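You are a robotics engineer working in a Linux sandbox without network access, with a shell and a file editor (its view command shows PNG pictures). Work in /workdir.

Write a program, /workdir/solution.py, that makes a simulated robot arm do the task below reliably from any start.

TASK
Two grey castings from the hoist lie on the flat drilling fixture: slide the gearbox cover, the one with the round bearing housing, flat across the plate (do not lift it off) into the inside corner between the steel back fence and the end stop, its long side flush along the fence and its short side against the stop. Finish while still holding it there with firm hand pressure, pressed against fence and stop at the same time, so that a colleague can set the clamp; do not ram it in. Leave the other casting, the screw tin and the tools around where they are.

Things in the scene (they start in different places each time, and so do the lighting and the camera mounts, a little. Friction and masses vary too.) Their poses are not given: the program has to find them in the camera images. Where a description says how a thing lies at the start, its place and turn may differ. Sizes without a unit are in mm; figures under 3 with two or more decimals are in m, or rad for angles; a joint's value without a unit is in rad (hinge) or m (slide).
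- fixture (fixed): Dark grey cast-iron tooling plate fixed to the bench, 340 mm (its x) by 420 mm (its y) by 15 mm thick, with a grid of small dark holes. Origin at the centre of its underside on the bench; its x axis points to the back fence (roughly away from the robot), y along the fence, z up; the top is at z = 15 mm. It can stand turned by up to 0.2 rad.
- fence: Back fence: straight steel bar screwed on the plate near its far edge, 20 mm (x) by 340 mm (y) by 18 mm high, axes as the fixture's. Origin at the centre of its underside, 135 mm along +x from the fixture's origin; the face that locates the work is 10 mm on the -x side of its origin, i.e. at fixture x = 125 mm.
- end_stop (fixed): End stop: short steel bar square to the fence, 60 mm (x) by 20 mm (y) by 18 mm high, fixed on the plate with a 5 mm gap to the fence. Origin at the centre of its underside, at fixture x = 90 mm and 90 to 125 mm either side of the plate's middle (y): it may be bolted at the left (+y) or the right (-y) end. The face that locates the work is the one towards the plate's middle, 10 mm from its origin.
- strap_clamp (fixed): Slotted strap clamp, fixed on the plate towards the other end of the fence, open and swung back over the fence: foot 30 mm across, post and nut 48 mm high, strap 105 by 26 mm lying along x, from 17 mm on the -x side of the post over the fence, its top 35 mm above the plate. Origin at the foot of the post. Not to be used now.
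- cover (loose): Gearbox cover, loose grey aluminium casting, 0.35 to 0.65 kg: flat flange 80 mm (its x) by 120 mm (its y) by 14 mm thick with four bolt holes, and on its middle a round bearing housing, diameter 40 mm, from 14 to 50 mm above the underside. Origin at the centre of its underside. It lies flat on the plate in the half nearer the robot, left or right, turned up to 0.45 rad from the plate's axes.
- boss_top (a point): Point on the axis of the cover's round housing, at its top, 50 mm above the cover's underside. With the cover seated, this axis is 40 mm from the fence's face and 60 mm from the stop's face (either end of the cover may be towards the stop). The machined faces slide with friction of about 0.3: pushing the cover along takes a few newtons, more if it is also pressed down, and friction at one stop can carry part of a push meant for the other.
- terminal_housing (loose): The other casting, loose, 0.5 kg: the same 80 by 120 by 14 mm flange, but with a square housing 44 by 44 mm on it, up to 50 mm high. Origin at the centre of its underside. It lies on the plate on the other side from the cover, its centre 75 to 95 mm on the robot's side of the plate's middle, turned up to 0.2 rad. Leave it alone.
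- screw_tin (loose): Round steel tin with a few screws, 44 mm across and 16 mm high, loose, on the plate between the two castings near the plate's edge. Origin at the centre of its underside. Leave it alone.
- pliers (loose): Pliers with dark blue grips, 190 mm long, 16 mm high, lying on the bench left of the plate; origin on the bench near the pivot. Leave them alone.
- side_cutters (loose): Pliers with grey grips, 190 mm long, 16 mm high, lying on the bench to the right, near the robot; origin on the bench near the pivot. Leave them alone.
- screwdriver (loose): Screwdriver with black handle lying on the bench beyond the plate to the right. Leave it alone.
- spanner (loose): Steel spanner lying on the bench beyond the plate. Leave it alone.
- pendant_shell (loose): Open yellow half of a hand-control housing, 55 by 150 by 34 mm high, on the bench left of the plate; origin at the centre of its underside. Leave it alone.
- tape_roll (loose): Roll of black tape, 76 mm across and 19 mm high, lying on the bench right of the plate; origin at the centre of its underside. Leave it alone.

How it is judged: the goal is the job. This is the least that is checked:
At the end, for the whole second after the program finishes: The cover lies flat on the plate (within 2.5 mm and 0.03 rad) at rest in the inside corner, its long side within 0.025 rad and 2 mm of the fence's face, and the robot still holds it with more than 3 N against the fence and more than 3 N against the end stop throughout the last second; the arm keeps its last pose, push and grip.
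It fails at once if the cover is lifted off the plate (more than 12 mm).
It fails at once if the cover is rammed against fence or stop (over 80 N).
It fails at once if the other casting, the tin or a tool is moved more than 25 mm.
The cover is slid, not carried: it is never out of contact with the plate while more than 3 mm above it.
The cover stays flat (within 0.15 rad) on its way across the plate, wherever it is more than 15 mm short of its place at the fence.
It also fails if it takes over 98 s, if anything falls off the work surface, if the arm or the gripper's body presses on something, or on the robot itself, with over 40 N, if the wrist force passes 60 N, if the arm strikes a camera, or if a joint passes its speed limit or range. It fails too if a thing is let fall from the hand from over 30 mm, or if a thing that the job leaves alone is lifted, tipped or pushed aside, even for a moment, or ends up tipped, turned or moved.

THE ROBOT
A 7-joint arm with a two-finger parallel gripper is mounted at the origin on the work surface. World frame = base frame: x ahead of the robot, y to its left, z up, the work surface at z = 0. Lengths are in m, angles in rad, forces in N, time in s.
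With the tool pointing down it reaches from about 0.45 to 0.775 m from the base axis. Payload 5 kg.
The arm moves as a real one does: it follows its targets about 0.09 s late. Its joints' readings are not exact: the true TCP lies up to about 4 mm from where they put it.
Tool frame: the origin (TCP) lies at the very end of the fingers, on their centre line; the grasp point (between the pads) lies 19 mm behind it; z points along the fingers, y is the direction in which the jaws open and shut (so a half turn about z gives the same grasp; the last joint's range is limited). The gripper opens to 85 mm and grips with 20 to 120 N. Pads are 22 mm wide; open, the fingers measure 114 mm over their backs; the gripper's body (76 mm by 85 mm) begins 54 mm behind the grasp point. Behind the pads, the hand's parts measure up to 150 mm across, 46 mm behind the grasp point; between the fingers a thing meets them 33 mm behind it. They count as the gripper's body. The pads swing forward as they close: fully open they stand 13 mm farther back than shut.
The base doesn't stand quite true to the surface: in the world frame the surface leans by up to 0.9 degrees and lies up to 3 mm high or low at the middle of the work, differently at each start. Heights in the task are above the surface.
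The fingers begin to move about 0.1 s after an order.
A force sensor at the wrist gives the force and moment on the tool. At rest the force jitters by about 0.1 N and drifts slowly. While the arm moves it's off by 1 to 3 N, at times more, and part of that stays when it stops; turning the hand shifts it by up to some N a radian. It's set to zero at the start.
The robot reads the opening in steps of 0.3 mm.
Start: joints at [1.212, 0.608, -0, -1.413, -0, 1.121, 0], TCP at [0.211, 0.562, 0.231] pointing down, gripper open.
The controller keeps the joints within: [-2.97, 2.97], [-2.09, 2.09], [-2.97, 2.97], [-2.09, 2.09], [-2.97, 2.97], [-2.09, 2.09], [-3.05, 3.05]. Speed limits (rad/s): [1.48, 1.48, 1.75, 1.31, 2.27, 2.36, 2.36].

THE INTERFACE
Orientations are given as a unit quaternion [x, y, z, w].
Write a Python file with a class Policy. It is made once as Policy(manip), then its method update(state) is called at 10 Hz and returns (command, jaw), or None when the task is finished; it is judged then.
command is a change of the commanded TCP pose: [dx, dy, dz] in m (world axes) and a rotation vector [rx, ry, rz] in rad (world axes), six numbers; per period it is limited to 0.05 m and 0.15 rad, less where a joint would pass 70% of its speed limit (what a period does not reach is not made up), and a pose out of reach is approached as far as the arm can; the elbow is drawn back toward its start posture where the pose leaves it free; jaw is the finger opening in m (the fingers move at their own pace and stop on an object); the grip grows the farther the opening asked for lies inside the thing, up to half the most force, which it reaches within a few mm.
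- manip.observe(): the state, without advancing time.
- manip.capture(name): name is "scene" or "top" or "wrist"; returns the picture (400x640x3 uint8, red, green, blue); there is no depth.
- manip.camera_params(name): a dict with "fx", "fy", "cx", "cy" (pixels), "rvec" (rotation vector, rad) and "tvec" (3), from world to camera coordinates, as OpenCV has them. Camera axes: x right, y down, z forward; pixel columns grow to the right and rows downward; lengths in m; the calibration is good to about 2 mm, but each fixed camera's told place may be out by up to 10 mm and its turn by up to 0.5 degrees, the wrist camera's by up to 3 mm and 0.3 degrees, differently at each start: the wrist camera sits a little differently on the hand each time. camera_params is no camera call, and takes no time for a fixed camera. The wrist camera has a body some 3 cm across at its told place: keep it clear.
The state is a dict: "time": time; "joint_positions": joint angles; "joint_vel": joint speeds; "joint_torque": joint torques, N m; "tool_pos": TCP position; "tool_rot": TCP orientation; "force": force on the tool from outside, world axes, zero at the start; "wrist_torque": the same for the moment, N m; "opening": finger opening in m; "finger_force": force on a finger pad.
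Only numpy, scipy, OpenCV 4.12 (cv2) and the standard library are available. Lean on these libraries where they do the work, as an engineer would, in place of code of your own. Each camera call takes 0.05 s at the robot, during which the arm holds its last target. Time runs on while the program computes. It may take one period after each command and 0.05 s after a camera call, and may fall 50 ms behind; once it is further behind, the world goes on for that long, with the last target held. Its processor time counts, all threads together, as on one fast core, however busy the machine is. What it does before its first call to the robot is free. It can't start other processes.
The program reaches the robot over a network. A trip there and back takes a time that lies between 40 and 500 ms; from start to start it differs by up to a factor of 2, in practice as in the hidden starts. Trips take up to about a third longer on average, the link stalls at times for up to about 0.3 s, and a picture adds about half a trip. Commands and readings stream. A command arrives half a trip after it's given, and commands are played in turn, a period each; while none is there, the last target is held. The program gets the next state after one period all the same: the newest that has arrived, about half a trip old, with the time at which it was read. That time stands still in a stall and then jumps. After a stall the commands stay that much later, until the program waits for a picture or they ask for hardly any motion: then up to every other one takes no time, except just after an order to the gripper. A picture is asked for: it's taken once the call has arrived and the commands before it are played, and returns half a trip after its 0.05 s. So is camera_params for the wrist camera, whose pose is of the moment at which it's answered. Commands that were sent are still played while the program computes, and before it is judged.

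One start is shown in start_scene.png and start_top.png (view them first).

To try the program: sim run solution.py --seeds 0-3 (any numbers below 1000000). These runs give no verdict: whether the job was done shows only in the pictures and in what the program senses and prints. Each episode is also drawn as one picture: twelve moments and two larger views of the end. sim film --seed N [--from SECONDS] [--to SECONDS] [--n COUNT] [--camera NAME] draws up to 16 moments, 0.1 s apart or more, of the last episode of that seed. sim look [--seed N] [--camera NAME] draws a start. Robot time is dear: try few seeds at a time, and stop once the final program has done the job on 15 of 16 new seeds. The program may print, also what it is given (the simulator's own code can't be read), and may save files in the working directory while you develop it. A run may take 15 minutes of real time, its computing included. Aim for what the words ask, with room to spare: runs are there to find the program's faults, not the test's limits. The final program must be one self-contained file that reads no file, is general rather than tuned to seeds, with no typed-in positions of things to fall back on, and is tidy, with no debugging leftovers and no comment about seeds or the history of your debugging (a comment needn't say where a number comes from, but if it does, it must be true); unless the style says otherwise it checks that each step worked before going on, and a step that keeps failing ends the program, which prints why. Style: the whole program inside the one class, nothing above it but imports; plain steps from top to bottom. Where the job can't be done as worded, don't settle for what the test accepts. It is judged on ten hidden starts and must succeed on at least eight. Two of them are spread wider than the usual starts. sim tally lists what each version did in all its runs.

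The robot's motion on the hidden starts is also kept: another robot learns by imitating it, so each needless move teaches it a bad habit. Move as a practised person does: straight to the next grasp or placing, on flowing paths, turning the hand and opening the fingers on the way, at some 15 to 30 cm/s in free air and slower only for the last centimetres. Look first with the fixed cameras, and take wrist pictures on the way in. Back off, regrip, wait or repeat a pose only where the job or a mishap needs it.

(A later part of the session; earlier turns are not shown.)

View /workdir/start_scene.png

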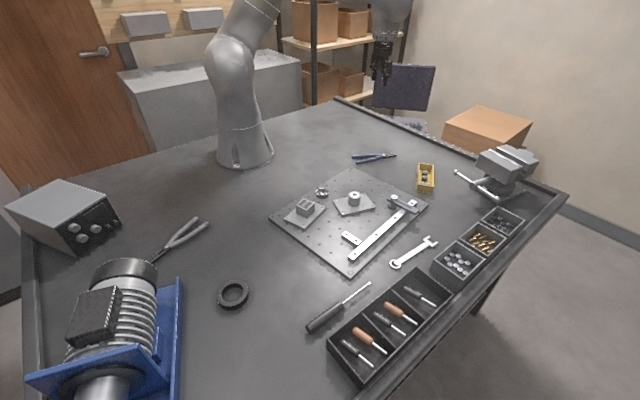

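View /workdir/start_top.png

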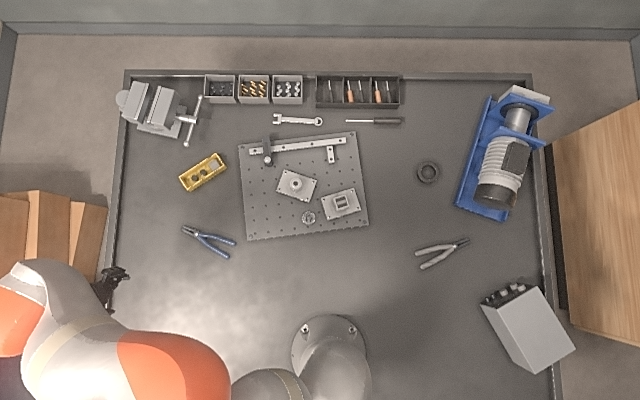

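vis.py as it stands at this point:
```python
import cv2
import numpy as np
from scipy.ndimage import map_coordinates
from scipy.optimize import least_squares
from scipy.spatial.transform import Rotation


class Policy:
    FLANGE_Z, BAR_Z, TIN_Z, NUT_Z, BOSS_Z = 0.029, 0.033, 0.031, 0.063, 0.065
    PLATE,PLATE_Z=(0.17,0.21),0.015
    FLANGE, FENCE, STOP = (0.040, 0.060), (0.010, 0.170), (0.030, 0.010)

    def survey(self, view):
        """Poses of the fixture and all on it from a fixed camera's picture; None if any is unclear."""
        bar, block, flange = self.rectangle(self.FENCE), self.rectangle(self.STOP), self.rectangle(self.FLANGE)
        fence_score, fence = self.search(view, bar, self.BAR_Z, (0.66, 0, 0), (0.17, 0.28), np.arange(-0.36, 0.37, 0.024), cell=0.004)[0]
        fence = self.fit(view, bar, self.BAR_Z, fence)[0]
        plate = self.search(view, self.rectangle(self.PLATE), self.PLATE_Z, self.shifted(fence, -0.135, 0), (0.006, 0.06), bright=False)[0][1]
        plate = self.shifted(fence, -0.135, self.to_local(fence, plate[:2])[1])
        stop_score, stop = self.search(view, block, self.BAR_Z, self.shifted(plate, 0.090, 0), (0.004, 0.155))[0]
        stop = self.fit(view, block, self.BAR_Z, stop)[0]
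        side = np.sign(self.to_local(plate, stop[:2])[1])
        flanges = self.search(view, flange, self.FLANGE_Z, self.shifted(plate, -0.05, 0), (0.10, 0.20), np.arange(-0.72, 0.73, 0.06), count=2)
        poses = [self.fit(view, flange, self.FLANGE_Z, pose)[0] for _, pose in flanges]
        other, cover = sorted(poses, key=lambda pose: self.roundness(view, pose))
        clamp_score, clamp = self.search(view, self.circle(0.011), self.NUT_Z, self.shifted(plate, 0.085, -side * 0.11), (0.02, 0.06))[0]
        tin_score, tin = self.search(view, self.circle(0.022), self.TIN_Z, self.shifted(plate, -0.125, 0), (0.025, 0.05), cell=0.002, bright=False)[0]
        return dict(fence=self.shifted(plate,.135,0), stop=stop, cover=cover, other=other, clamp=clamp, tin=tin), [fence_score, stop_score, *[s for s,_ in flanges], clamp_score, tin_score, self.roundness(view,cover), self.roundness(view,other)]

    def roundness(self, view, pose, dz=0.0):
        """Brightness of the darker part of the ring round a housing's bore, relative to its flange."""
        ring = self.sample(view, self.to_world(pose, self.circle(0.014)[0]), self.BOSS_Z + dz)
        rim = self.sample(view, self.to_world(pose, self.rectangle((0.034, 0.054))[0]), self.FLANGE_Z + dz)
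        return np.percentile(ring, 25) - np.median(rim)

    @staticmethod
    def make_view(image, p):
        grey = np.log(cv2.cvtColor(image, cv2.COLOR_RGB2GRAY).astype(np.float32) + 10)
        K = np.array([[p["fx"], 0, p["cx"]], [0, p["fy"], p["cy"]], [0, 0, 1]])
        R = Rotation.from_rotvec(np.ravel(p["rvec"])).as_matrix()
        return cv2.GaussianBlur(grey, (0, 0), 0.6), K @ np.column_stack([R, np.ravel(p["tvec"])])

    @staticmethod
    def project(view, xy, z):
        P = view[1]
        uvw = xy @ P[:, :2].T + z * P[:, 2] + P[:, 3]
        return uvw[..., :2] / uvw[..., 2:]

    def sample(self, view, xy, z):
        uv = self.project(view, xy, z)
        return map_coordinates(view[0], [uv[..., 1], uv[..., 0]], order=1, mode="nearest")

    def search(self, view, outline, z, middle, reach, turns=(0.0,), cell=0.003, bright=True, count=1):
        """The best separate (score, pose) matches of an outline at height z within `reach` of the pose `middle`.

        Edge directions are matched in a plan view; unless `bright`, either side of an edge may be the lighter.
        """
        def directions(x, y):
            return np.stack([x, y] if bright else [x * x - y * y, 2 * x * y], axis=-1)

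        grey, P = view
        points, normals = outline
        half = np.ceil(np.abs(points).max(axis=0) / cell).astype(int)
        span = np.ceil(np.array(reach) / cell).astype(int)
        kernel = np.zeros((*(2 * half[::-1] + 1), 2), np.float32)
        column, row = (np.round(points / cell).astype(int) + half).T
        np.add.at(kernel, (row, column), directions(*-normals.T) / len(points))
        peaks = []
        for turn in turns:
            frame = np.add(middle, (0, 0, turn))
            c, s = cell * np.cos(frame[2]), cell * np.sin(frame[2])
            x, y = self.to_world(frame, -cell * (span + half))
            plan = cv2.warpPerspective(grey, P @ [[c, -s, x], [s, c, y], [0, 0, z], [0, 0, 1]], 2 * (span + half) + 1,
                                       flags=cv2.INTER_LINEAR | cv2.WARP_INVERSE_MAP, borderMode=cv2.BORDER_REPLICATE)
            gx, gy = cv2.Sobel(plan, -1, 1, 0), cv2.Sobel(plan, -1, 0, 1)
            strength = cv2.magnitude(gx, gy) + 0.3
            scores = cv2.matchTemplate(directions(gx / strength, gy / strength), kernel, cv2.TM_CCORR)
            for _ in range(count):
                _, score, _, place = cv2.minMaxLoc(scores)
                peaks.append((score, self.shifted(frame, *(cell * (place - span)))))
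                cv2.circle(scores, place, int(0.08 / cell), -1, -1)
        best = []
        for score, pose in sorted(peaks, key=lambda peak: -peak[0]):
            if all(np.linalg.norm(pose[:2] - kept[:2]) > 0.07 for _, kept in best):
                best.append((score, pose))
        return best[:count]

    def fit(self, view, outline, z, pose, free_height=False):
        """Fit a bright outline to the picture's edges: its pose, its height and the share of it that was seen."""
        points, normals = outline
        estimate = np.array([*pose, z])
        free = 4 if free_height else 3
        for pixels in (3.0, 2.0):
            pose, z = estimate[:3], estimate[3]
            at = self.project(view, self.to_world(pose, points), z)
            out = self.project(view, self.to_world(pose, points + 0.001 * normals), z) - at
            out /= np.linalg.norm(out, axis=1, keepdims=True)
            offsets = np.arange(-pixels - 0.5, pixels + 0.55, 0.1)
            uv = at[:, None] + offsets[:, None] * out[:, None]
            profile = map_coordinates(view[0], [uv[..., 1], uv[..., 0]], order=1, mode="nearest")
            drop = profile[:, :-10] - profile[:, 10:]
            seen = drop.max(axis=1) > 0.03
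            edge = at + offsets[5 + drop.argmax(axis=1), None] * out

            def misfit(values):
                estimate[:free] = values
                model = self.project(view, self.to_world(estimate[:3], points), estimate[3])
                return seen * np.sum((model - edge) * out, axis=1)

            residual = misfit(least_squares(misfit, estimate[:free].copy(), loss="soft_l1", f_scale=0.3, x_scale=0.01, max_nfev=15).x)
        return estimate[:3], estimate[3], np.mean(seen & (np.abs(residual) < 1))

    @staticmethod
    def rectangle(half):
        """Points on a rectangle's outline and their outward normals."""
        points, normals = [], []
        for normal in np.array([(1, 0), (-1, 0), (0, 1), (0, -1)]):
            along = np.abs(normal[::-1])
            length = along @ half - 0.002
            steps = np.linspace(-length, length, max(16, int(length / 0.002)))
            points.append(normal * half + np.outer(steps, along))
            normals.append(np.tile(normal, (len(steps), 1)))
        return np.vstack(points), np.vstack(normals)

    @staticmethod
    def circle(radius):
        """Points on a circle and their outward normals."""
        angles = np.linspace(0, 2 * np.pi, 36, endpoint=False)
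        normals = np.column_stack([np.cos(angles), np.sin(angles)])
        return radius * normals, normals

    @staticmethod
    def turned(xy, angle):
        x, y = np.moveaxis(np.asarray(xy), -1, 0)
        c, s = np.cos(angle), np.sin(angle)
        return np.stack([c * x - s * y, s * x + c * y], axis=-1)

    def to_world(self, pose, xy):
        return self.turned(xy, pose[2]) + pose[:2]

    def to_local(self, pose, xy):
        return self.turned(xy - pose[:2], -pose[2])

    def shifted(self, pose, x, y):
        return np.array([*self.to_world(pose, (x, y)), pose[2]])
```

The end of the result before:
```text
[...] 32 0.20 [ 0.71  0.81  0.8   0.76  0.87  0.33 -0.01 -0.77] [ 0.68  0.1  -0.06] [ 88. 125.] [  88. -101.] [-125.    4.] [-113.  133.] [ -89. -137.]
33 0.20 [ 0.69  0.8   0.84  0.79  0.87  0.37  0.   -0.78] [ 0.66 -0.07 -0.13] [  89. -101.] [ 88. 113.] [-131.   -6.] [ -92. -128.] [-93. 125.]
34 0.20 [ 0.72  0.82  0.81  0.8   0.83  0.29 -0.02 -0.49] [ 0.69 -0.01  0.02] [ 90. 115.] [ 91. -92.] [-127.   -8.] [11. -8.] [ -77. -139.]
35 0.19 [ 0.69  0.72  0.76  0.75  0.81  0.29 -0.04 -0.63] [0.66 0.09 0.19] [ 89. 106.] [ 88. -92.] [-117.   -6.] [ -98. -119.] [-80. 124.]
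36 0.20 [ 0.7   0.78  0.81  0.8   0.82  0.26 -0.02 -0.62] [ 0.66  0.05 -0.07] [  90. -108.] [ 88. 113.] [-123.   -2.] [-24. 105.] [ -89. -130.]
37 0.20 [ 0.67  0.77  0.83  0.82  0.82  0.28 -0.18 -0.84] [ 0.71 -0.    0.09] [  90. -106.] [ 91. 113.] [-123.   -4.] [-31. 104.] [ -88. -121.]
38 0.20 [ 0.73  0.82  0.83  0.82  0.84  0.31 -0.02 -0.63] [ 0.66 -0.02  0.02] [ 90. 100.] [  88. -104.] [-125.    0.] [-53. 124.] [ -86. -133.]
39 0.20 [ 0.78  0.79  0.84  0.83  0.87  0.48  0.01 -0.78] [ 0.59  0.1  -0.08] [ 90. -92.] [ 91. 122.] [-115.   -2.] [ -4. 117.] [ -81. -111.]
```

```bash
cd /workdir; python3 - <<'E'
s=open('vis.py').read()
helpers=s[s.index('    def survey'):]
helpers=helpers.replace(helpers[helpers.index("        return dict(fence="):helpers.index("    def roundness")],'''        if min(fence_score, stop_score, flanges[1][0], clamp_score) < 0.5 or tin_score < 0.1:
            return None
        if self.roundness(view, cover) - self.roundness(view, other) < 0.15:
            return None
        return dict(plate=plate, stop=stop, cover=cover, other=other, clamp=clamp, tin=tin)

''')
head='''import itertools

import cv2
import numpy as np
from scipy.ndimage import map_coordinates
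from scipy.optimize import least_squares
from scipy.spatial.transform import Rotation


class Policy:
    PLATE_Z, FLANGE_Z, TIN_Z, BAR_Z, NUT_Z, BOSS_Z = 0.015, 0.029, 0.031, 0.033, 0.063, 0.065
    PLATE, FLANGE, FENCE, STOP = (0.170, 0.210), (0.040, 0.060), (0.010, 0.170), (0.030, 0.010)
    PERIOD = 0.1

    def __init__(self, manip):
        cv2.setNumThreads(1)
        self.manip = manip
        self.steps = self.job()

    def update(self, state):
        self.state = state
        return next(self.steps, None)

    def look(self, name):
        return self.make_view(self.manip.capture(name), self.manip.camera_params(name))

    def step_to(self, target):
        change = target - self.hand
        self.hand = np.array(target)
        return np.array([*change[:3], 0, 0, change[3]]), self.jaw

    @staticmethod
    def curve(a, b, c, d, count=60):
        u = np.linspace(0, 1, count)[:, None]
        return (1 - u) ** 3 * a + 3 * (1 - u) ** 2 * u * b + 3 * (1 - u) * u ** 2 * c + u ** 3 * d

    def timed(self, path, speed, accel):
        lengths = np.linalg.norm(np.diff(path, axis=0) * (1, 1, 1, 0.12), axis=1) + 1e-9
        along = np.append(0, np.cumsum(lengths))
        speeds = np.minimum(speed, np.sqrt(2 * accel * np.minimum(along, along[-1] - along)))
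        times = np.append(0, np.cumsum(2 * lengths / (speeds[1:] + speeds[:-1])))
        ticks = np.linspace(0, times[-1], int(times[-1] / self.PERIOD) + 2)[1:]
        return np.column_stack([np.interp(ticks, times, column) for column in path.T])

    def job(self):
        axis = Rotation.from_quat(self.state["tool_rot"]).apply([1, 0, 0])
        self.hand = np.array([*self.state["tool_pos"], np.arctan2(axis[1], axis[0])])
        self.jaw = 0.085
        L = self.survey(self.look("top"))
        plate, cover = L["plate"], L["cover"]
        x, y = self.to_local(plate, cover[:2])
        above = np.array([*self.to_world(plate, (max(x, -0.03), y)), 0.19, (cover[2]+plate[2])/2])
        for t in self.timed(self.curve(self.hand, self.hand + (0.16, -0.1, 0, -0.3), above + (0, 0.15, 0.03, 0.25), above), 0.28, 0.7):
            yield self.step_to(t)
        yield self.step_to(t)
        view = self.look("wrist")
        flange = self.rectangle(self.FLANGE)
        score, c = self.search(view, flange, self.FLANGE_Z, cover, (0.03, 0.03), (-0.03, 0, 0.03), cell=0.002)[0]
        c, z, seen = self.fit(view, flange, self.FLANGE_Z, c, True)
        print(score, c, cover, z, seen)
        assert score>.5
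        shift = np.append((c - cover)[:2], 0)
        L = {k: v + shift for k, v in L.items()}
        plate = L["plate"]
        grasp = np.array([*c[:2], 0.039, c[2]])
        for t in self.timed(self.curve(self.hand, grasp + (0, 0, 0.11, 0), grasp + (0, 0, 0.07, 0), grasp), 0.2, 0.35):
            yield self.step_to(t)
        self.jaw = 0.03
        for _ in range(10):
            yield self.step_to(t)
        self.look("wrist")
        self.tag='down'
        for _ in range(25):
            if self.state["force"][2]>6: break
            yield self.step_to(self.hand-(0,0,0.0001,0))
        sy = self.to_local(plate, L["stop"][:2])[1]; side = np.sign(sy)
        goal = np.array([*self.to_world(plate, (0.078, sy - side * 0.078)), self.hand[2], plate[2]])
        back = np.array([*self.turned((-0.06,0),plate[2]),0,0])
        self.tag='slide'
        for t in self.timed(self.curve(self.hand, goal+back, goal+back, goal), 0.08, 0.2):
            t[2]=self.hand[2]+(self.state["force"][2]-7)*1e-5
            yield self.step_to(t)
        self.tag='seat'
        for _ in range(55):
            f = -self.turned(self.state["force"][:2], -plate[2]) * (1, side)
            d = np.clip((16 - f) * 2e-5, -0.0003, 0.0003) * (1, side)
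            yield self.step_to(self.hand + (*self.turned(d, plate[2]), (self.state["force"][2]-7)*1e-5, 0))
        self.look("wrist")
        self.tag='twist'
        for d in [1]*6+[-1]*12+[1]*6+[0]*8:
            yield self.step_to(self.hand + (0,0,0,d*0.003))
        self.look("wrist")

'''
open('exp.py','w').write(head+helpers)
E
cat > wrap.txt <<'E'


import pickle, os
Base = Policy
class Policy(Base):
    def __init__(s, m):
        super().__init__(m); s.log=[]; s.pics=[]; s.tag=''
        outer=s
        class M:
            def capture(_, n):
                im=m.capture(n); outer.pics.append([n,im,None,outer.state['time']]); return im
            def camera_params(_, n):
                p=m.camera_params(n); outer.pics[-1][2]=p; return p
            def observe(_): return m.observe()
        s.manip=M()
    def update(s, st):
        r=None
        try:
            r=super().update(st)
            g=s.steps.gi_yieldfrom
            s.log.append((st,s.hand.copy(),s.tag or (g.__name__ if g else '')))
        finally:
            if r is None:
                name='data/r%.4f.pkl'%s.pics[0][2]['fx']; print('LOG',name)
                pickle.dump(dict(log=s.log,pics=s.pics,things=getattr(s,'things',None),zero=getattr(s,'zero',None)),open(name,'wb'))
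        return r
E
cat exp.py wrap.txt > dbg.py; sim run dbg.py --seeds 2
cat > show.py <<'E'
import pickle,sys,numpy as np,cv2
from scipy.spatial.transform import Rotation as R
np.set_printoptions(precision=2,suppress=True,linewidth=200,floatmode='fixed',sign=' ')
d=pickle.load(open(sys.argv[1],'rb')); t0=float(sys.argv[2]) if len(sys.argv)>2 else 0
h=d['log'][-1][1]; Q=R.from_euler('z',-h[3])
for st,hand,tag in d['log']:
    if st['time']<t0: continue
    ax=R.from_quat(st['tool_rot']).apply([1,0,0])
    print('%.2f'%st['time'],tag[:5],Q.apply(hand[:3]-h[:3])*1e3,Q.apply(st['tool_pos']-h[:3])*1e3,'%.3f %.3f'%(hand[3]-h[3],np.arctan2(ax[1],ax[0])-h[3]),'F',Q.apply(st['force']),'M',Q.apply(st['wrist_torque']),'%.1f %.0f'%(st['opening']*1e3,st['finger_force']))
w=[p[1][...,::-1] for p in d['pics'] if p[0]=='wrist']
cv2.imwrite('m.png',cv2.resize(np.vstack(w),None,fx=1.3,fy=1.3,interpolation=cv2.INTER_CUBIC))
E
python3 show.py $(ls -t data/r*|head -1) 2.5
```

View /workdir/m.png

```text
seed 2: ran (20.33 s, 0.17 s of it while the program computed)
  peaks (forces smoothed over 0.04 s; joint_speed as a share of its limit): {'wrist_N': 26.64, 'joint_speed': 0.33}
  printed:
    0.8951451778411865 [ 0.51833572 -0.12595105 -0.21839356] [ 0.52901683 -0.12463326 -0.21763445] 0.028783391107459328 1.0
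    LOG data/r345.7595.pkl
seed 2 drawn, picture: /workdir/pics/film_2_2.png
1 run
2.53  [-171.11  211.63  174.29] [-223.10  303.74  180.06] 0.402 0.597 F [-0.21 -0.26  0.45] M [ 0.00 -0.01 -0.01] 85.1 0
2.63  [-158.82  187.87  172.56] [-209.40  280.78  178.73] 0.353 0.548 F [-0.33 -0.84  0.19] M [-0.00 -0.02 -0.01] 85.1 0
2.73  [-146.95  163.91  170.68] [-196.04  257.65  177.33] 0.304 0.498 F [ 0.20  0.35 -0.98] M [ 0.02 -0.02 -0.01] 85.1 0
2.83  [-135.54  139.74  168.63] [-184.06  236.20  175.95] 0.255 0.453 F [-1.37 -0.61 -0.80] M [ 0.00 -0.01 -0.01] 85.1 0
2.93  [-124.64  115.35  166.38] [-170.34  210.68  174.21] 0.207 0.400 F [-0.71  0.40 -0.08] M [-0.00 -0.00 -0.02] 85.1 0
3.03  [-114.32   90.72  163.88] [-158.08  186.93  172.50] 0.159 0.351 F [-0.03 -0.33  0.55] M [ 0.02  0.00 -0.00] 85.1 0
3.12  [-104.71   65.83  161.07] [-147.21  164.98  170.77] 0.111 0.306 F [-0.34 -0.44 -0.00] M [-0.00 -0.01 -0.02] 85.1 0
3.22  [-96.04  40.75 157.86] [-136.73  142.87  168.87] 0.064 0.261 F [-0.28 -1.21 -0.32] M [ 0.01 -0.02 -0.01] 85.1 0
3.33  [-89.57  18.99 154.66] [-124.86  116.40  166.47] 0.024 0.209 F [-0.06 -0.85  0.07] M [-0.00 -0.02  0.00] 85.1 0
3.43  [-85.71   3.37 152.03] [-113.70   89.73  163.74] -0.004 0.157 F [-0.73  0.23  0.25] M [ 0.01 -0.01 -0.02] 85.1 0
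3.53  [-84.04  -4.72 150.53] [-104.20   64.83  160.88] -0.018 0.109 F [ 0.59  0.22  0.45] M [ 0.01 -0.02 -0.01] 85.1 0
3.62  [-83.13  -9.68 149.56] [-96.38  42.23 158.04] -0.026 0.066 F [-0.24 -2.01  0.03] M [-0.03 -0.02 -0.02] 85.1 0
3.73  [-83.13  -9.68 149.56] [-90.01  20.68 154.89] -0.026 0.027 F [-0.34 -2.40  0.31] M [-0.08 -0.05 -0.02] 85.1 0
3.83  [-83.57  -9.81 147.78] [-85.86   3.96 152.12] -0.027 -0.003 F [-0.49 -1.99  0.20] M [-0.09 -0.03 -0.00] 85.1 0
4.54  [-84.60 -10.12 143.43] [-83.09  -9.66 149.55] -0.030 -0.026 F [-0.41 -0.55  0.11] M [-0.00 -0.01 -0.02] 85.1 0
4.64  [-86.23 -10.60 135.72] [-83.09  -9.68 149.57] -0.034 -0.026 F [-0.46 -0.41  0.20] M [-0.01 -0.01 -0.01] 85.1 0
4.74  [-88.16 -11.17 124.86] [-83.17  -9.65 149.16] -0.039 -0.027 F [-0.29 -0.44  0.53] M [-0.02 -0.02 -0.01] 85.1 0
4.84  [-90.06 -11.73 110.78] [-83.66  -9.85 146.95] -0.044 -0.028 F [-0.39  0.02  0.56] M [ 0.01 -0.02 -0.01] 85.1 0
4.92  [-91.63 -12.20  93.48] [-84.52 -10.11 143.44] -0.048 -0.030 F [-0.81 -0.62  0.82] M [ 0.00 -0.02  0.00] 85.1 0
5.04  [-92.63 -12.50  74.50] [-86.17 -10.66 134.80] -0.051 -0.035 F [-1.11 -0.58  0.56] M [ 0.01 -0.02 -0.01] 85.1 0
5.13  [-93.15 -12.65  55.50] [-87.87 -11.19 124.88] -0.052 -0.039 F [-0.71 -0.91  0.71] M [ 0.00 -0.01 -0.01] 85.1 0
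5.22  [-93.36 -12.71  38.11] [-89.60 -11.66 112.14] -0.053 -0.044 F [-0.54 -0.47  0.57] M [ 0.00  0.00  0.00] 85.1 0
5.33  [-93.43 -12.73  23.89] [-91.26 -12.14  93.90] -0.053 -0.048 F [-0.78 -0.36  0.06] M [-0.01  0.00 -0.00] 85.1 0
5.43  [-93.44 -12.74  12.82] [-92.31 -12.49  75.24] -0.053 -0.051 F [-1.05 -0.19  0.27] M [-0.00 -0.01 -0.02] 85.1 0
5.53  [-93.45 -12.74   4.98] [-92.90 -12.68  57.97] -0.053 -0.052 F [-1.66 -0.60 -0.26] M [ 0.00  0.00 -0.02] 85.1 0
5.64  [-93.45 -12.74   0.93] [-93.26 -12.71  37.92] -0.053 -0.053 F [-0.81  0.00 -0.71] M [-0.01 -0.01  0.00] 85.1 0
5.73  [-93.45 -12.74  -1.44] [-93.39 -12.73  24.86] -0.053 -0.053 F [-0.30 -0.82 -0.56] M [-0.01 -0.01 -0.01] 85.1 0
5.83  [-93.45 -12.74  -1.44] [-93.46 -12.72  13.65] -0.053 -0.053 F [-0.59 -0.20 -0.66] M [-0.00 -0.01 -0.01] 85.1 0
5.94  [-93.45 -12.74  -1.44] [-93.51 -12.74   5.33] -0.053 -0.053 F [-0.83 -0.68 -0.79] M [ 0.00 -0.01 -0.02] 85.1 0
6.04  [-93.45 -12.74  -1.44] [-93.46 -12.74   1.07] -0.053 -0.053 F [-0.79 -0.21 -0.14] M [-0.00 -0.01  0.01] 85.1 0
6.13  [-93.45 -12.74  -1.44] [-93.51 -12.75  -1.07] -0.053 -0.053 F [-0.65 -0.46 -0.50] M [-0.01 -0.00 -0.00] 85.1 0
6.23  [-93.45 -12.74  -1.44] [-93.45 -12.72  -1.43] -0.053 -0.053 F [-0.54 -0.46  0.01] M [ 0.01  0.00  0.00] 76.2 0
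6.33  [-93.45 -12.74  -1.44] [-93.39 -12.71  -1.41] -0.053 -0.053 F [-0.51 -0.51  0.13] M [-0.01 -0.02  0.00] 62.3 0
6.44  [-93.45 -12.74  -1.44] [-93.42 -12.73  -1.44] -0.053 -0.053 F [-0.56 -0.45  0.12] M [-0.01 -0.01 -0.00] 46.1 0
6.54  [-93.45 -12.74  -1.44] [-93.23 -12.71  -1.07] -0.053 -0.053 F [-3.79 -0.31 15.43] M [ 0.37  0.64 -0.00] 38.4 59
6.63  [-93.45 -12.74  -1.44] [-93.25 -12.73  -1.06] -0.053 -0.053 F [-4.04 -0.19 15.99] M [ 0.39  0.64 -0.02] 38.4 59
6.74  [-93.45 -12.74  -1.44] [-93.26 -12.73  -1.06] -0.053 -0.053 F [-4.05 -0.24 16.17] M [ 0.38  0.64 -0.00] 38.4 59
6.83 slide [-92.49 -11.98  -1.34] [-93.26 -12.70  -1.08] -0.051 -0.053 F [-4.10 -0.23 16.26] M [ 0.38  0.66 -0.00] 38.4 59
7.53 slide [-90.56 -10.46  -1.25] [-93.23 -12.83  -1.06] -0.047 -0.053 F [-4.21 -1.32 16.67] M [ 0.17  0.69 -0.01] 38.4 59
7.64 slide [-86.98  -7.68  -1.15] [-93.27 -12.82  -1.09] -0.040 -0.053 F [-4.22 -1.25 16.62] M [ 0.18  0.71 -0.02] 38.4 59
7.73 slide [-81.87  -3.87  -1.03] [-93.24 -12.67  -1.08] -0.030 -0.053 F [-8.26 -3.63 18.75] M [-0.28  1.44 -0.04] 38.4 59
7.84 slide [-75.52   0.23  -0.96] [-92.18 -11.98  -1.07] -0.019 -0.051 F [-5.90 -4.97 13.86] M [-0.46  0.93 -0.01] 38.4 59
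7.94 slide [-68.59   3.41  -0.92] [-89.94 -10.21  -0.99] -0.011 -0.046 F [-5.34 -4.51 11.75] M [-0.41  0.82 -0.00] 38.4 59
8.03 slide [-61.17   5.38  -0.88] [-86.94  -7.93  -0.93] -0.005 -0.040 F [-4.97 -4.18 10.55] M [-0.38  0.76  0.00] 38.4 59
8.13 slide [-53.55   6.42  -0.86] [-81.43  -3.86  -0.87] -0.003 -0.029 F [-4.67 -3.38  9.51] M [-0.28  0.72 -0.01] 38.4 59
8.23 slide [-45.86   6.95  -0.82] [-75.18   0.08  -0.78] -0.001 -0.019 F [-5.00 -2.77 10.12] M [-0.21  0.81  0.00] 38.4 59
8.34 slide [-38.16   7.20  -0.78] [-67.66   3.41  -0.72] -0.000 -0.010 F [-5.70 -2.01 11.38] M [-0.07  0.96  0.01] 38.4 59
8.44 slide [-30.45   7.32  -0.73] [-60.24   5.30  -0.67] -0.000 -0.005 F [-5.59 -1.85 11.91] M [ 0.05  1.06 -0.01] 38.4 59
8.53 slide [-22.80   7.36  -0.68] [-53.92   6.18  -0.62] -0.000 -0.003 F [-5.94 -1.36 12.60] M [ 0.12  1.09  0.01] 38.4 59
8.64 slide [-16.32   7.38  -0.62] [-44.97   6.92  -0.59] -0.000 -0.001 F [-5.70 -1.12 12.39] M [ 0.19  1.10  0.00] 38.4 59
8.74 slide [-11.75   7.38  -0.58] [-37.25   7.23  -0.54] -0.000 -0.001 F [-5.53 -0.56 11.35] M [ 0.24  1.05  0.01] 38.4 59
8.84 slide [-9.61  7.38 -0.54] [-29.57   7.31  -0.51] -0.000 -0.000 F [-5.98 -0.92 11.32] M [ 0.26  0.99  0.00] 38.4 59
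8.93 slide [-7.94  7.38 -0.51] [-22.70   7.43  -0.44] 0.000 -0.000 F [-5.12 -0.46  9.78] M [ 0.27  0.87  0.03] 38.4 59
9.03 seat [-7.71  7.08 -0.49] [-16.39   7.40  -0.40] 0.000 -0.000 F [-4.70 -0.61  9.00] M [ 0.30  0.80  0.01] 38.4 59
9.13 seat [-7.47  6.78 -0.48] [-12.01   7.39  -0.37] 0.000 -0.000 F [-3.99 -0.87  8.14] M [ 0.32  0.74  0.02] 38.4 59
9.23 seat [-7.24  6.48 -0.47] [-9.67  7.39 -0.38] 0.000 -0.000 F [-4.22 -0.49  7.60] M [ 0.31  0.72  0.03] 38.4 59
9.34 seat [-7.00  6.18 -0.47] [-8.12  7.34 -0.35] 0.000 -0.000 F [-3.83  0.13  7.14] M [ 0.43  0.67  0.03] 38.4 59
9.43 seat [-6.75  5.89 -0.47] [-7.75  7.21 -0.34] 0.000 -0.000 F [-3.57  1.45  6.42] M [ 0.63  0.58 -0.02] 38.4 59
9.53 seat [-6.49  5.60 -0.49] [-7.48  7.00 -0.35] 0.000 0.000 F [-3.00  1.62  5.65] M [ 0.74  0.46 -0.00] 38.4 59
9.64 seat [-6.22  5.32 -0.50] [-7.18  6.66 -0.34] 0.000 0.000 F [-2.63  1.80  5.32] M [ 0.76  0.39 -0.01] 38.4 59
9.73 seat [-5.95  5.03 -0.52] [-6.98  6.40 -0.33] 0.000 0.000 F [-2.71  1.83  5.19] M [ 0.78  0.38  0.02] 38.4 59
9.84 seat [-5.69  4.75 -0.54] [-6.71  6.10 -0.34] 0.000 0.000 F [-2.83  1.93  5.58] M [ 0.78  0.41 -0.01] 38.4 60
9.94 seat [-5.43  4.47 -0.55] [-6.45  5.81 -0.35] 0.000 0.000 F [-2.98  1.86  5.83] M [ 0.78  0.43 -0.00] 38.4 60
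10.04 seat [-5.17  4.19 -0.55] [-6.18  5.54 -0.35] 0.000 0.000 F [-3.19  2.21  6.44] M [ 0.81  0.47 -0.01] 38.4 60
10.14 seat [-4.92  3.92 -0.56] [-5.92  5.28 -0.36] 0.000 0.000 F [-3.18  2.21  6.65] M [ 0.82  0.49  0.00] 38.4 60
10.23 seat [-4.66  3.64 -0.56] [-5.67  5.05 -0.37] 0.000 0.000 F [-3.34  2.14  7.07] M [ 0.84  0.51 -0.00] 38.4 60
10.33 seat [-4.41  3.37 -0.55] [-5.43  4.78 -0.37] 0.000 0.000 F [-3.24  2.31  7.23] M [ 0.84  0.53  0.02] 38.4 60
10.43 seat [-4.16  3.09 -0.55] [-5.12  4.45 -0.34] 0.000 0.000 F [-3.30  2.34  7.48] M [ 0.85  0.53  0.01] 38.4 60
10.53 seat [-3.90  2.82 -0.55] [-4.88  4.24 -0.34] 0.000 0.000 F [-3.33  2.40  7.28] M [ 0.85  0.51  0.01] 38.4 60
10.63 seat [-3.65  2.55 -0.55] [-4.62  3.96 -0.35] 0.000 0.000 F [-3.32  2.35  7.08] M [ 0.85  0.48  0.00] 38.4 60
10.73 seat [-3.39  2.28 -0.54] [-4.38  3.66 -0.34] 0.000 0.000 F [-3.20  2.48  7.18] M [ 0.86  0.48  0.01] 38.4 60
10.83 seat [-3.14  2.00 -0.54] [-4.11  3.37 -0.36] 0.000 0.000 F [-3.17  2.24  7.10] M [ 0.86  0.48  0.00] 38.4 60
10.94 seat [-2.88  1.73 -0.54] [-3.86  3.08 -0.37] 0.000 0.000 F [-3.14  2.24  6.97] M [ 0.83  0.48 -0.00] 38.4 60
11.03 seat [-2.62  1.45 -0.54] [-3.67  2.81 -0.40] 0.000 0.000 F [-3.10  2.24  7.00] M [ 0.85  0.49 -0.00] 38.4 60
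11.12 seat [-2.36  1.18 -0.54] [-3.40  2.63 -0.38] 0.000 0.000 F [-3.08  2.26  6.91] M [ 0.84  0.49  0.01] 38.4 60
11.23 seat [-2.11  0.90 -0.55] [-3.08  2.27 -0.34] 0.000 0.000 F [-3.18  2.27  6.86] M [ 0.82  0.46 -0.01] 38.4 60
11.34 seat [-1.85  0.63 -0.55] [-2.82  1.97 -0.36] 0.000 0.000 F [-3.15  2.25  6.73] M [ 0.84  0.47  0.01] 38.4 60
11.44 seat [-1.64  0.39 -0.53] [-2.61  1.82 -0.35] 0.000 0.000 F [-5.34  4.23  8.83] M [ 1.24  0.91 -0.03] 38.4 60
11.54 seat [-1.46  0.20 -0.49] [-2.58  1.70 -0.40] 0.000 0.000 F [-7.16  6.54 10.54] M [ 1.70  1.29 -0.13] 38.4 60
11.64 seat [-1.31  0.06 -0.45] [-2.39  1.61 -0.35] 0.000 0.000 F [-8.72  9.11 11.84] M [ 2.17  1.58 -0.26] 38.4 60
11.74 seat [-1.19 -0.03 -0.39] [-2.24  1.54 -0.39] 0.000 0.000 F [-10.03  11.39  13.01] M [ 2.62  1.84 -0.34] 38.4 60
11.84 seat [-1.10 -0.08 -0.32] [-2.12  1.53 -0.36] 0.000 0.000 F [-11.11  13.26  13.56] M [ 2.99  2.07 -0.38] 38.4 60
11.93 seat [-1.01 -0.11 -0.26] [-2.02  1.53 -0.33] 0.000 0.001 F [-11.50  14.76  13.39] M [ 3.26  2.16 -0.40] 38.4 60
12.04 seat [-0.91 -0.11 -0.21] [-1.92  1.57 -0.37] 0.000 0.001 F [-11.41  15.88  12.14] M [ 3.51  2.15 -0.39] 38.4 60
12.14 seat [-0.81 -0.10 -0.17] [-1.83  1.51 -0.37] 0.000 0.001 F [-10.98  16.69  10.52] M [ 3.65  2.05 -0.40] 38.4 60
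12.22 seat [-0.70 -0.08 -0.15] [-1.75  1.51 -0.33] 0.000 0.001 F [-10.51  16.96   9.11] M [ 3.72  1.98 -0.40] 38.4 60
12.33 seat [-0.59 -0.05 -0.14] [-1.66  1.48 -0.30] 0.000 0.001 F [-10.12  17.18   7.54] M [ 3.74  1.88 -0.43] 38.4 60
12.44 seat [-0.46 -0.03 -0.15] [-1.57  1.53 -0.30] 0.000 0.001 F [-9.75 17.07  6.33] M [ 3.76  1.81 -0.42] 38.4 60
12.53 seat [-0.33 -0.01 -0.16] [-1.46  1.49 -0.26] 0.000 0.001 F [-9.58 16.87  5.62] M [ 3.74  1.77 -0.41] 38.4 60
12.62 seat [-0.21 -0.00 -0.18] [-1.39  1.48 -0.25] 0.000 0.001 F [-10.08  16.71   5.68] M [ 3.71  1.88 -0.42] 38.4 60
12.74 seat [-0.13  0.01 -0.18] [-1.37  1.46 -0.27] 0.000 0.001 F [-11.68  16.52   7.04] M [ 3.65  2.20 -0.42] 38.4 60
12.83 seat [-0.07  0.02 -0.16] [-1.37  1.48 -0.30] 0.000 0.001 F [-13.12  16.38   8.47] M [ 3.63  2.48 -0.40] 38.4 60
12.94 seat [-0.05  0.02 -0.13] [-1.30  1.44 -0.25] 0.000 0.001 F [-14.94  16.14  10.24] M [ 3.60  2.84 -0.42] 38.4 60
13.03 seat [-0.05  0.02 -0.09] [-1.34  1.47 -0.31] 0.000 0.001 F [-16.20  16.08  11.43] M [ 3.58  3.12 -0.41] 38.4 60
13.13 seat [-0.08  0.02 -0.03] [-1.30  1.47 -0.30] 0.000 0.001 F [-17.28  16.03  12.27] M [ 3.58  3.31 -0.41] 38.4 60
13.23 seat [-0.11  0.02  0.02] [-1.31  1.47 -0.31] 0.000 0.001 F [-17.74  15.96  12.15] M [ 3.55  3.38 -0.42] 38.4 60
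13.34 seat [-0.14  0.02  0.06] [-1.30  1.54 -0.29] 0.000 0.001 F [-17.54  15.82  11.35] M [ 3.55  3.37 -0.40] 38.4 60
13.44 seat [-0.16  0.01  0.09] [-1.28  1.50 -0.25] 0.000 0.001 F [-16.99  15.80   9.89] M [ 3.54  3.26 -0.41] 38.4 60
13.53 seat [-0.17  0.01  0.10] [-1.27  1.53 -0.25] 0.000 0.001 F [-16.31  15.86   8.30] M [ 3.54  3.10 -0.41] 38.4 60
13.63 seat [-0.16  0.01  0.10] [-1.31  1.52 -0.27] 0.000 0.001 F [-15.25  15.79   6.63] M [ 3.54  2.92 -0.41] 38.4 60
13.74 seat [-0.13  0.00  0.08] [-1.34  1.46 -0.26] 0.000 0.001 F [-14.58  15.81   5.10] M [ 3.53  2.76 -0.41] 38.4 60
13.83 seat [-0.09  0.00  0.05] [-1.34  1.47 -0.23] 0.000 0.001 F [-14.14  15.87   4.40] M [ 3.53  2.67 -0.43] 38.4 60
13.94 seat [-0.05 -0.00  0.02] [-1.35  1.48 -0.24] 0.000 0.001 F [-13.94  15.89   3.96] M [ 3.52  2.65 -0.42] 38.4 60
14.03 seat [-0.01 -0.00 -0.00] [-1.34  1.47 -0.24] 0.000 0.001 F [-14.18  15.87   4.28] M [ 3.52  2.71 -0.41] 38.4 60
14.13 seat [ 0.01 -0.00 -0.02] [-1.31  1.51 -0.24] 0.000 0.001 F [-14.74  15.94   5.28] M [ 3.54  2.81 -0.42] 38.4 60
14.22 seat [ 0.02 -0.01 -0.03] [-1.34  1.46 -0.25] 0.000 0.001 F [-15.42  15.98   6.36] M [ 3.54  2.95 -0.42] 38.4 60
14.33 seat [ 0.02 -0.00 -0.02] [-1.32  1.46 -0.27] 0.000 0.001 F [-16.30  16.15   7.79] M [ 3.55  3.11 -0.41] 38.4 60
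14.44 seat [ 0.00  0.00  0.00] [-1.29  1.49 -0.26] 0.000 0.001 F [-16.93  16.12   8.83] M [ 3.56  3.26 -0.41] 38.4 60
14.53 twist [ 0.00  0.00  0.00] [-1.28  1.45 -0.27] 0.003 0.001 F [-17.42  16.15   9.33] M [ 3.56  3.35 -0.39] 38.4 60
15.24 twist [ 0.00  0.00  0.00] [-1.27  1.42 -0.27] 0.006 0.001 F [-17.08  15.19   8.69] M [ 3.39  3.27 -0.42] 38.4 60
15.33 twist [ 0.00  0.00  0.00] [-1.29  1.39 -0.23] 0.009 0.001 F [-17.14  15.22   8.70] M [ 3.39  3.28 -0.42] 38.4 60
15.43 twist [ 0.00  0.00  0.00] [-1.32  1.43 -0.27] 0.012 0.001 F [-17.08  15.45   8.77] M [ 3.42  3.27 -0.48] 38.4 60
15.53 twist [ 0.00  0.00  0.00] [-1.25  1.44 -0.24] 0.015 0.004 F [-17.14  16.13   8.69] M [ 3.57  3.24 -0.66] 38.4 60
15.64 twist [ 0.00  0.00  0.00] [-1.32  1.48 -0.29] 0.018 0.006 F [-17.11  16.30   8.80] M [ 3.57  3.25 -0.92] 38.4 60
15.72 twist [ 0.00  0.00  0.00] [-1.26  1.46 -0.23] 0.015 0.009 F [-17.09  16.32   8.82] M [ 3.59  3.24 -1.11] 38.4 60
15.83 twist [ 0.00  0.00  0.00] [-1.26  1.46 -0.22] 0.012 0.012 F [-17.19  16.52   8.92] M [ 3.61  3.26 -1.37] 38.4 60
15.93 twist [ 0.00  0.00  0.00] [-1.30  1.46 -0.27] 0.009 0.015 F [-17.42  16.73   9.24] M [ 3.63  3.29 -1.58] 38.4 60
16.04 twist [ 0.00  0.00  0.00] [-1.31  1.39 -0.26] 0.006 0.017 F [-17.72  16.58   9.42] M [ 3.62  3.34 -1.68] 38.4 60
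16.13 twist [ 0.00  0.00  0.00] [-1.29  1.47 -0.22] 0.003 0.015 F [-17.69  16.96   9.33] M [ 3.68  3.34 -1.51] 38.4 60
16.24 twist [ 0.00  0.00  0.00] [-1.29  1.49 -0.25] 0.000 0.012 F [-17.51  16.79   9.36] M [ 3.68  3.35 -1.27] 38.4 60
16.33 twist [ 0.00  0.00  0.00] [-1.29  1.49 -0.23] -0.003 0.009 F [-17.50  16.81   9.36] M [ 3.67  3.34 -1.05] 38.4 60
16.44 twist [ 0.00  0.00  0.00] [-1.30  1.49 -0.24] -0.006 0.006 F [-17.42  16.69   9.06] M [ 3.66  3.34 -0.82] 38.4 60
16.54 twist [ 0.00  0.00  0.00] [-1.30  1.49 -0.25] -0.009 0.004 F [-17.22  16.43   8.97] M [ 3.64  3.29 -0.61] 38.4 60
16.62 twist [ 0.00  0.00  0.00] [-1.26  1.51 -0.24] -0.012 0.001 F [-17.19  16.58   8.80] M [ 3.63  3.28 -0.42] 38.4 60
16.73 twist [ 0.00  0.00  0.00] [-1.30  1.51 -0.26] -0.015 -0.002 F [-17.07  16.27   8.86] M [ 3.61  3.28 -0.18] 38.4 60
16.79 twist [ 0.00  0.00  0.00] [-1.26  1.54 -0.24] -0.018 -0.003 F [-17.06  16.21   8.91] M [ 3.60  3.28 -0.04] 38.4 60
16.79 twist [ 0.00  0.00  0.00] [-1.26  1.54 -0.24] -0.015 -0.003 F [-17.06  16.21   8.91] M [ 3.60  3.28 -0.04] 38.4 60
17.04 twist [ 0.00  0.00  0.00] [-1.28  1.52 -0.24] -0.012 -0.010 F [-17.10  15.93   8.88] M [ 3.57  3.29  0.52] 38.4 60
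17.13 twist [ 0.00  0.00  0.00] [-1.26  1.53 -0.24] -0.009 -0.011 F [-17.15  15.95   8.82] M [ 3.56  3.30  0.61] 38.4 60
17.23 twist [ 0.00  0.00  0.00] [-1.25  1.57 -0.23] -0.006 -0.014 F [-17.15  15.96   8.82] M [ 3.56  3.31  0.84] 38.4 60
17.34 twist [ 0.00  0.00  0.00] [-1.30  1.52 -0.24] -0.003 -0.015 F [-17.22  15.32   8.92] M [ 3.44  3.32  0.94] 38.4 60
17.43 twist [ 0.00  0.00  0.00] [-1.31  1.51 -0.29] 0.000 -0.013 F [-17.21  15.52   8.86] M [ 3.49  3.32  0.77] 38.4 60
17.54 twist [ 0.00  0.00  0.00] [-1.31  1.49 -0.27] 0.000 -0.010 F [-17.08  15.70   8.85] M [ 3.50  3.30  0.52] 38.4 60
17.63 twist [ 0.00  0.00  0.00] [-1.30  1.51 -0.24] 0.000 -0.008 F [-17.12  15.65   8.87] M [ 3.52  3.29  0.29] 38.4 60
17.74 twist [ 0.00  0.00  0.00] [-1.29  1.44 -0.26] 0.000 -0.005 F [-17.06  15.73   8.82] M [ 3.54  3.29  0.03] 38.4 60
17.84 twist [ 0.00  0.00  0.00] [-1.25  1.47 -0.22] 0.000 -0.002 F [-17.12  16.04   8.90] M [ 3.55  3.29 -0.21] 38.4 60
17.93 twist [ 0.00  0.00  0.00] [-1.27  1.45 -0.24] 0.000 0.000 F [-17.17  16.05   8.98] M [ 3.56  3.27 -0.37] 38.4 60
18.03 twist [ 0.00  0.00  0.00] [-1.28  1.52 -0.25] 0.000 0.001 F [-17.13  16.06   8.91] M [ 3.56  3.27 -0.41] 38.4 60
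18.14 twist [ 0.00  0.00  0.00] [-1.29  1.42 -0.24] 0.000 0.001 F [-17.17  15.48   8.93] M [ 3.45  3.27 -0.42] 38.4 60
18.23 twist [ 0.00  0.00  0.00] [-1.30  1.37 -0.27] 0.000 0.001 F [-17.13  15.23   8.89] M [ 3.39  3.28 -0.41] 38.4 60
18.34 twist [ 0.00  0.00  0.00] [-1.25  1.36 -0.21] 0.000 0.001 F [-17.08  15.30   8.88] M [ 3.38  3.26 -0.42] 38.4 60
```

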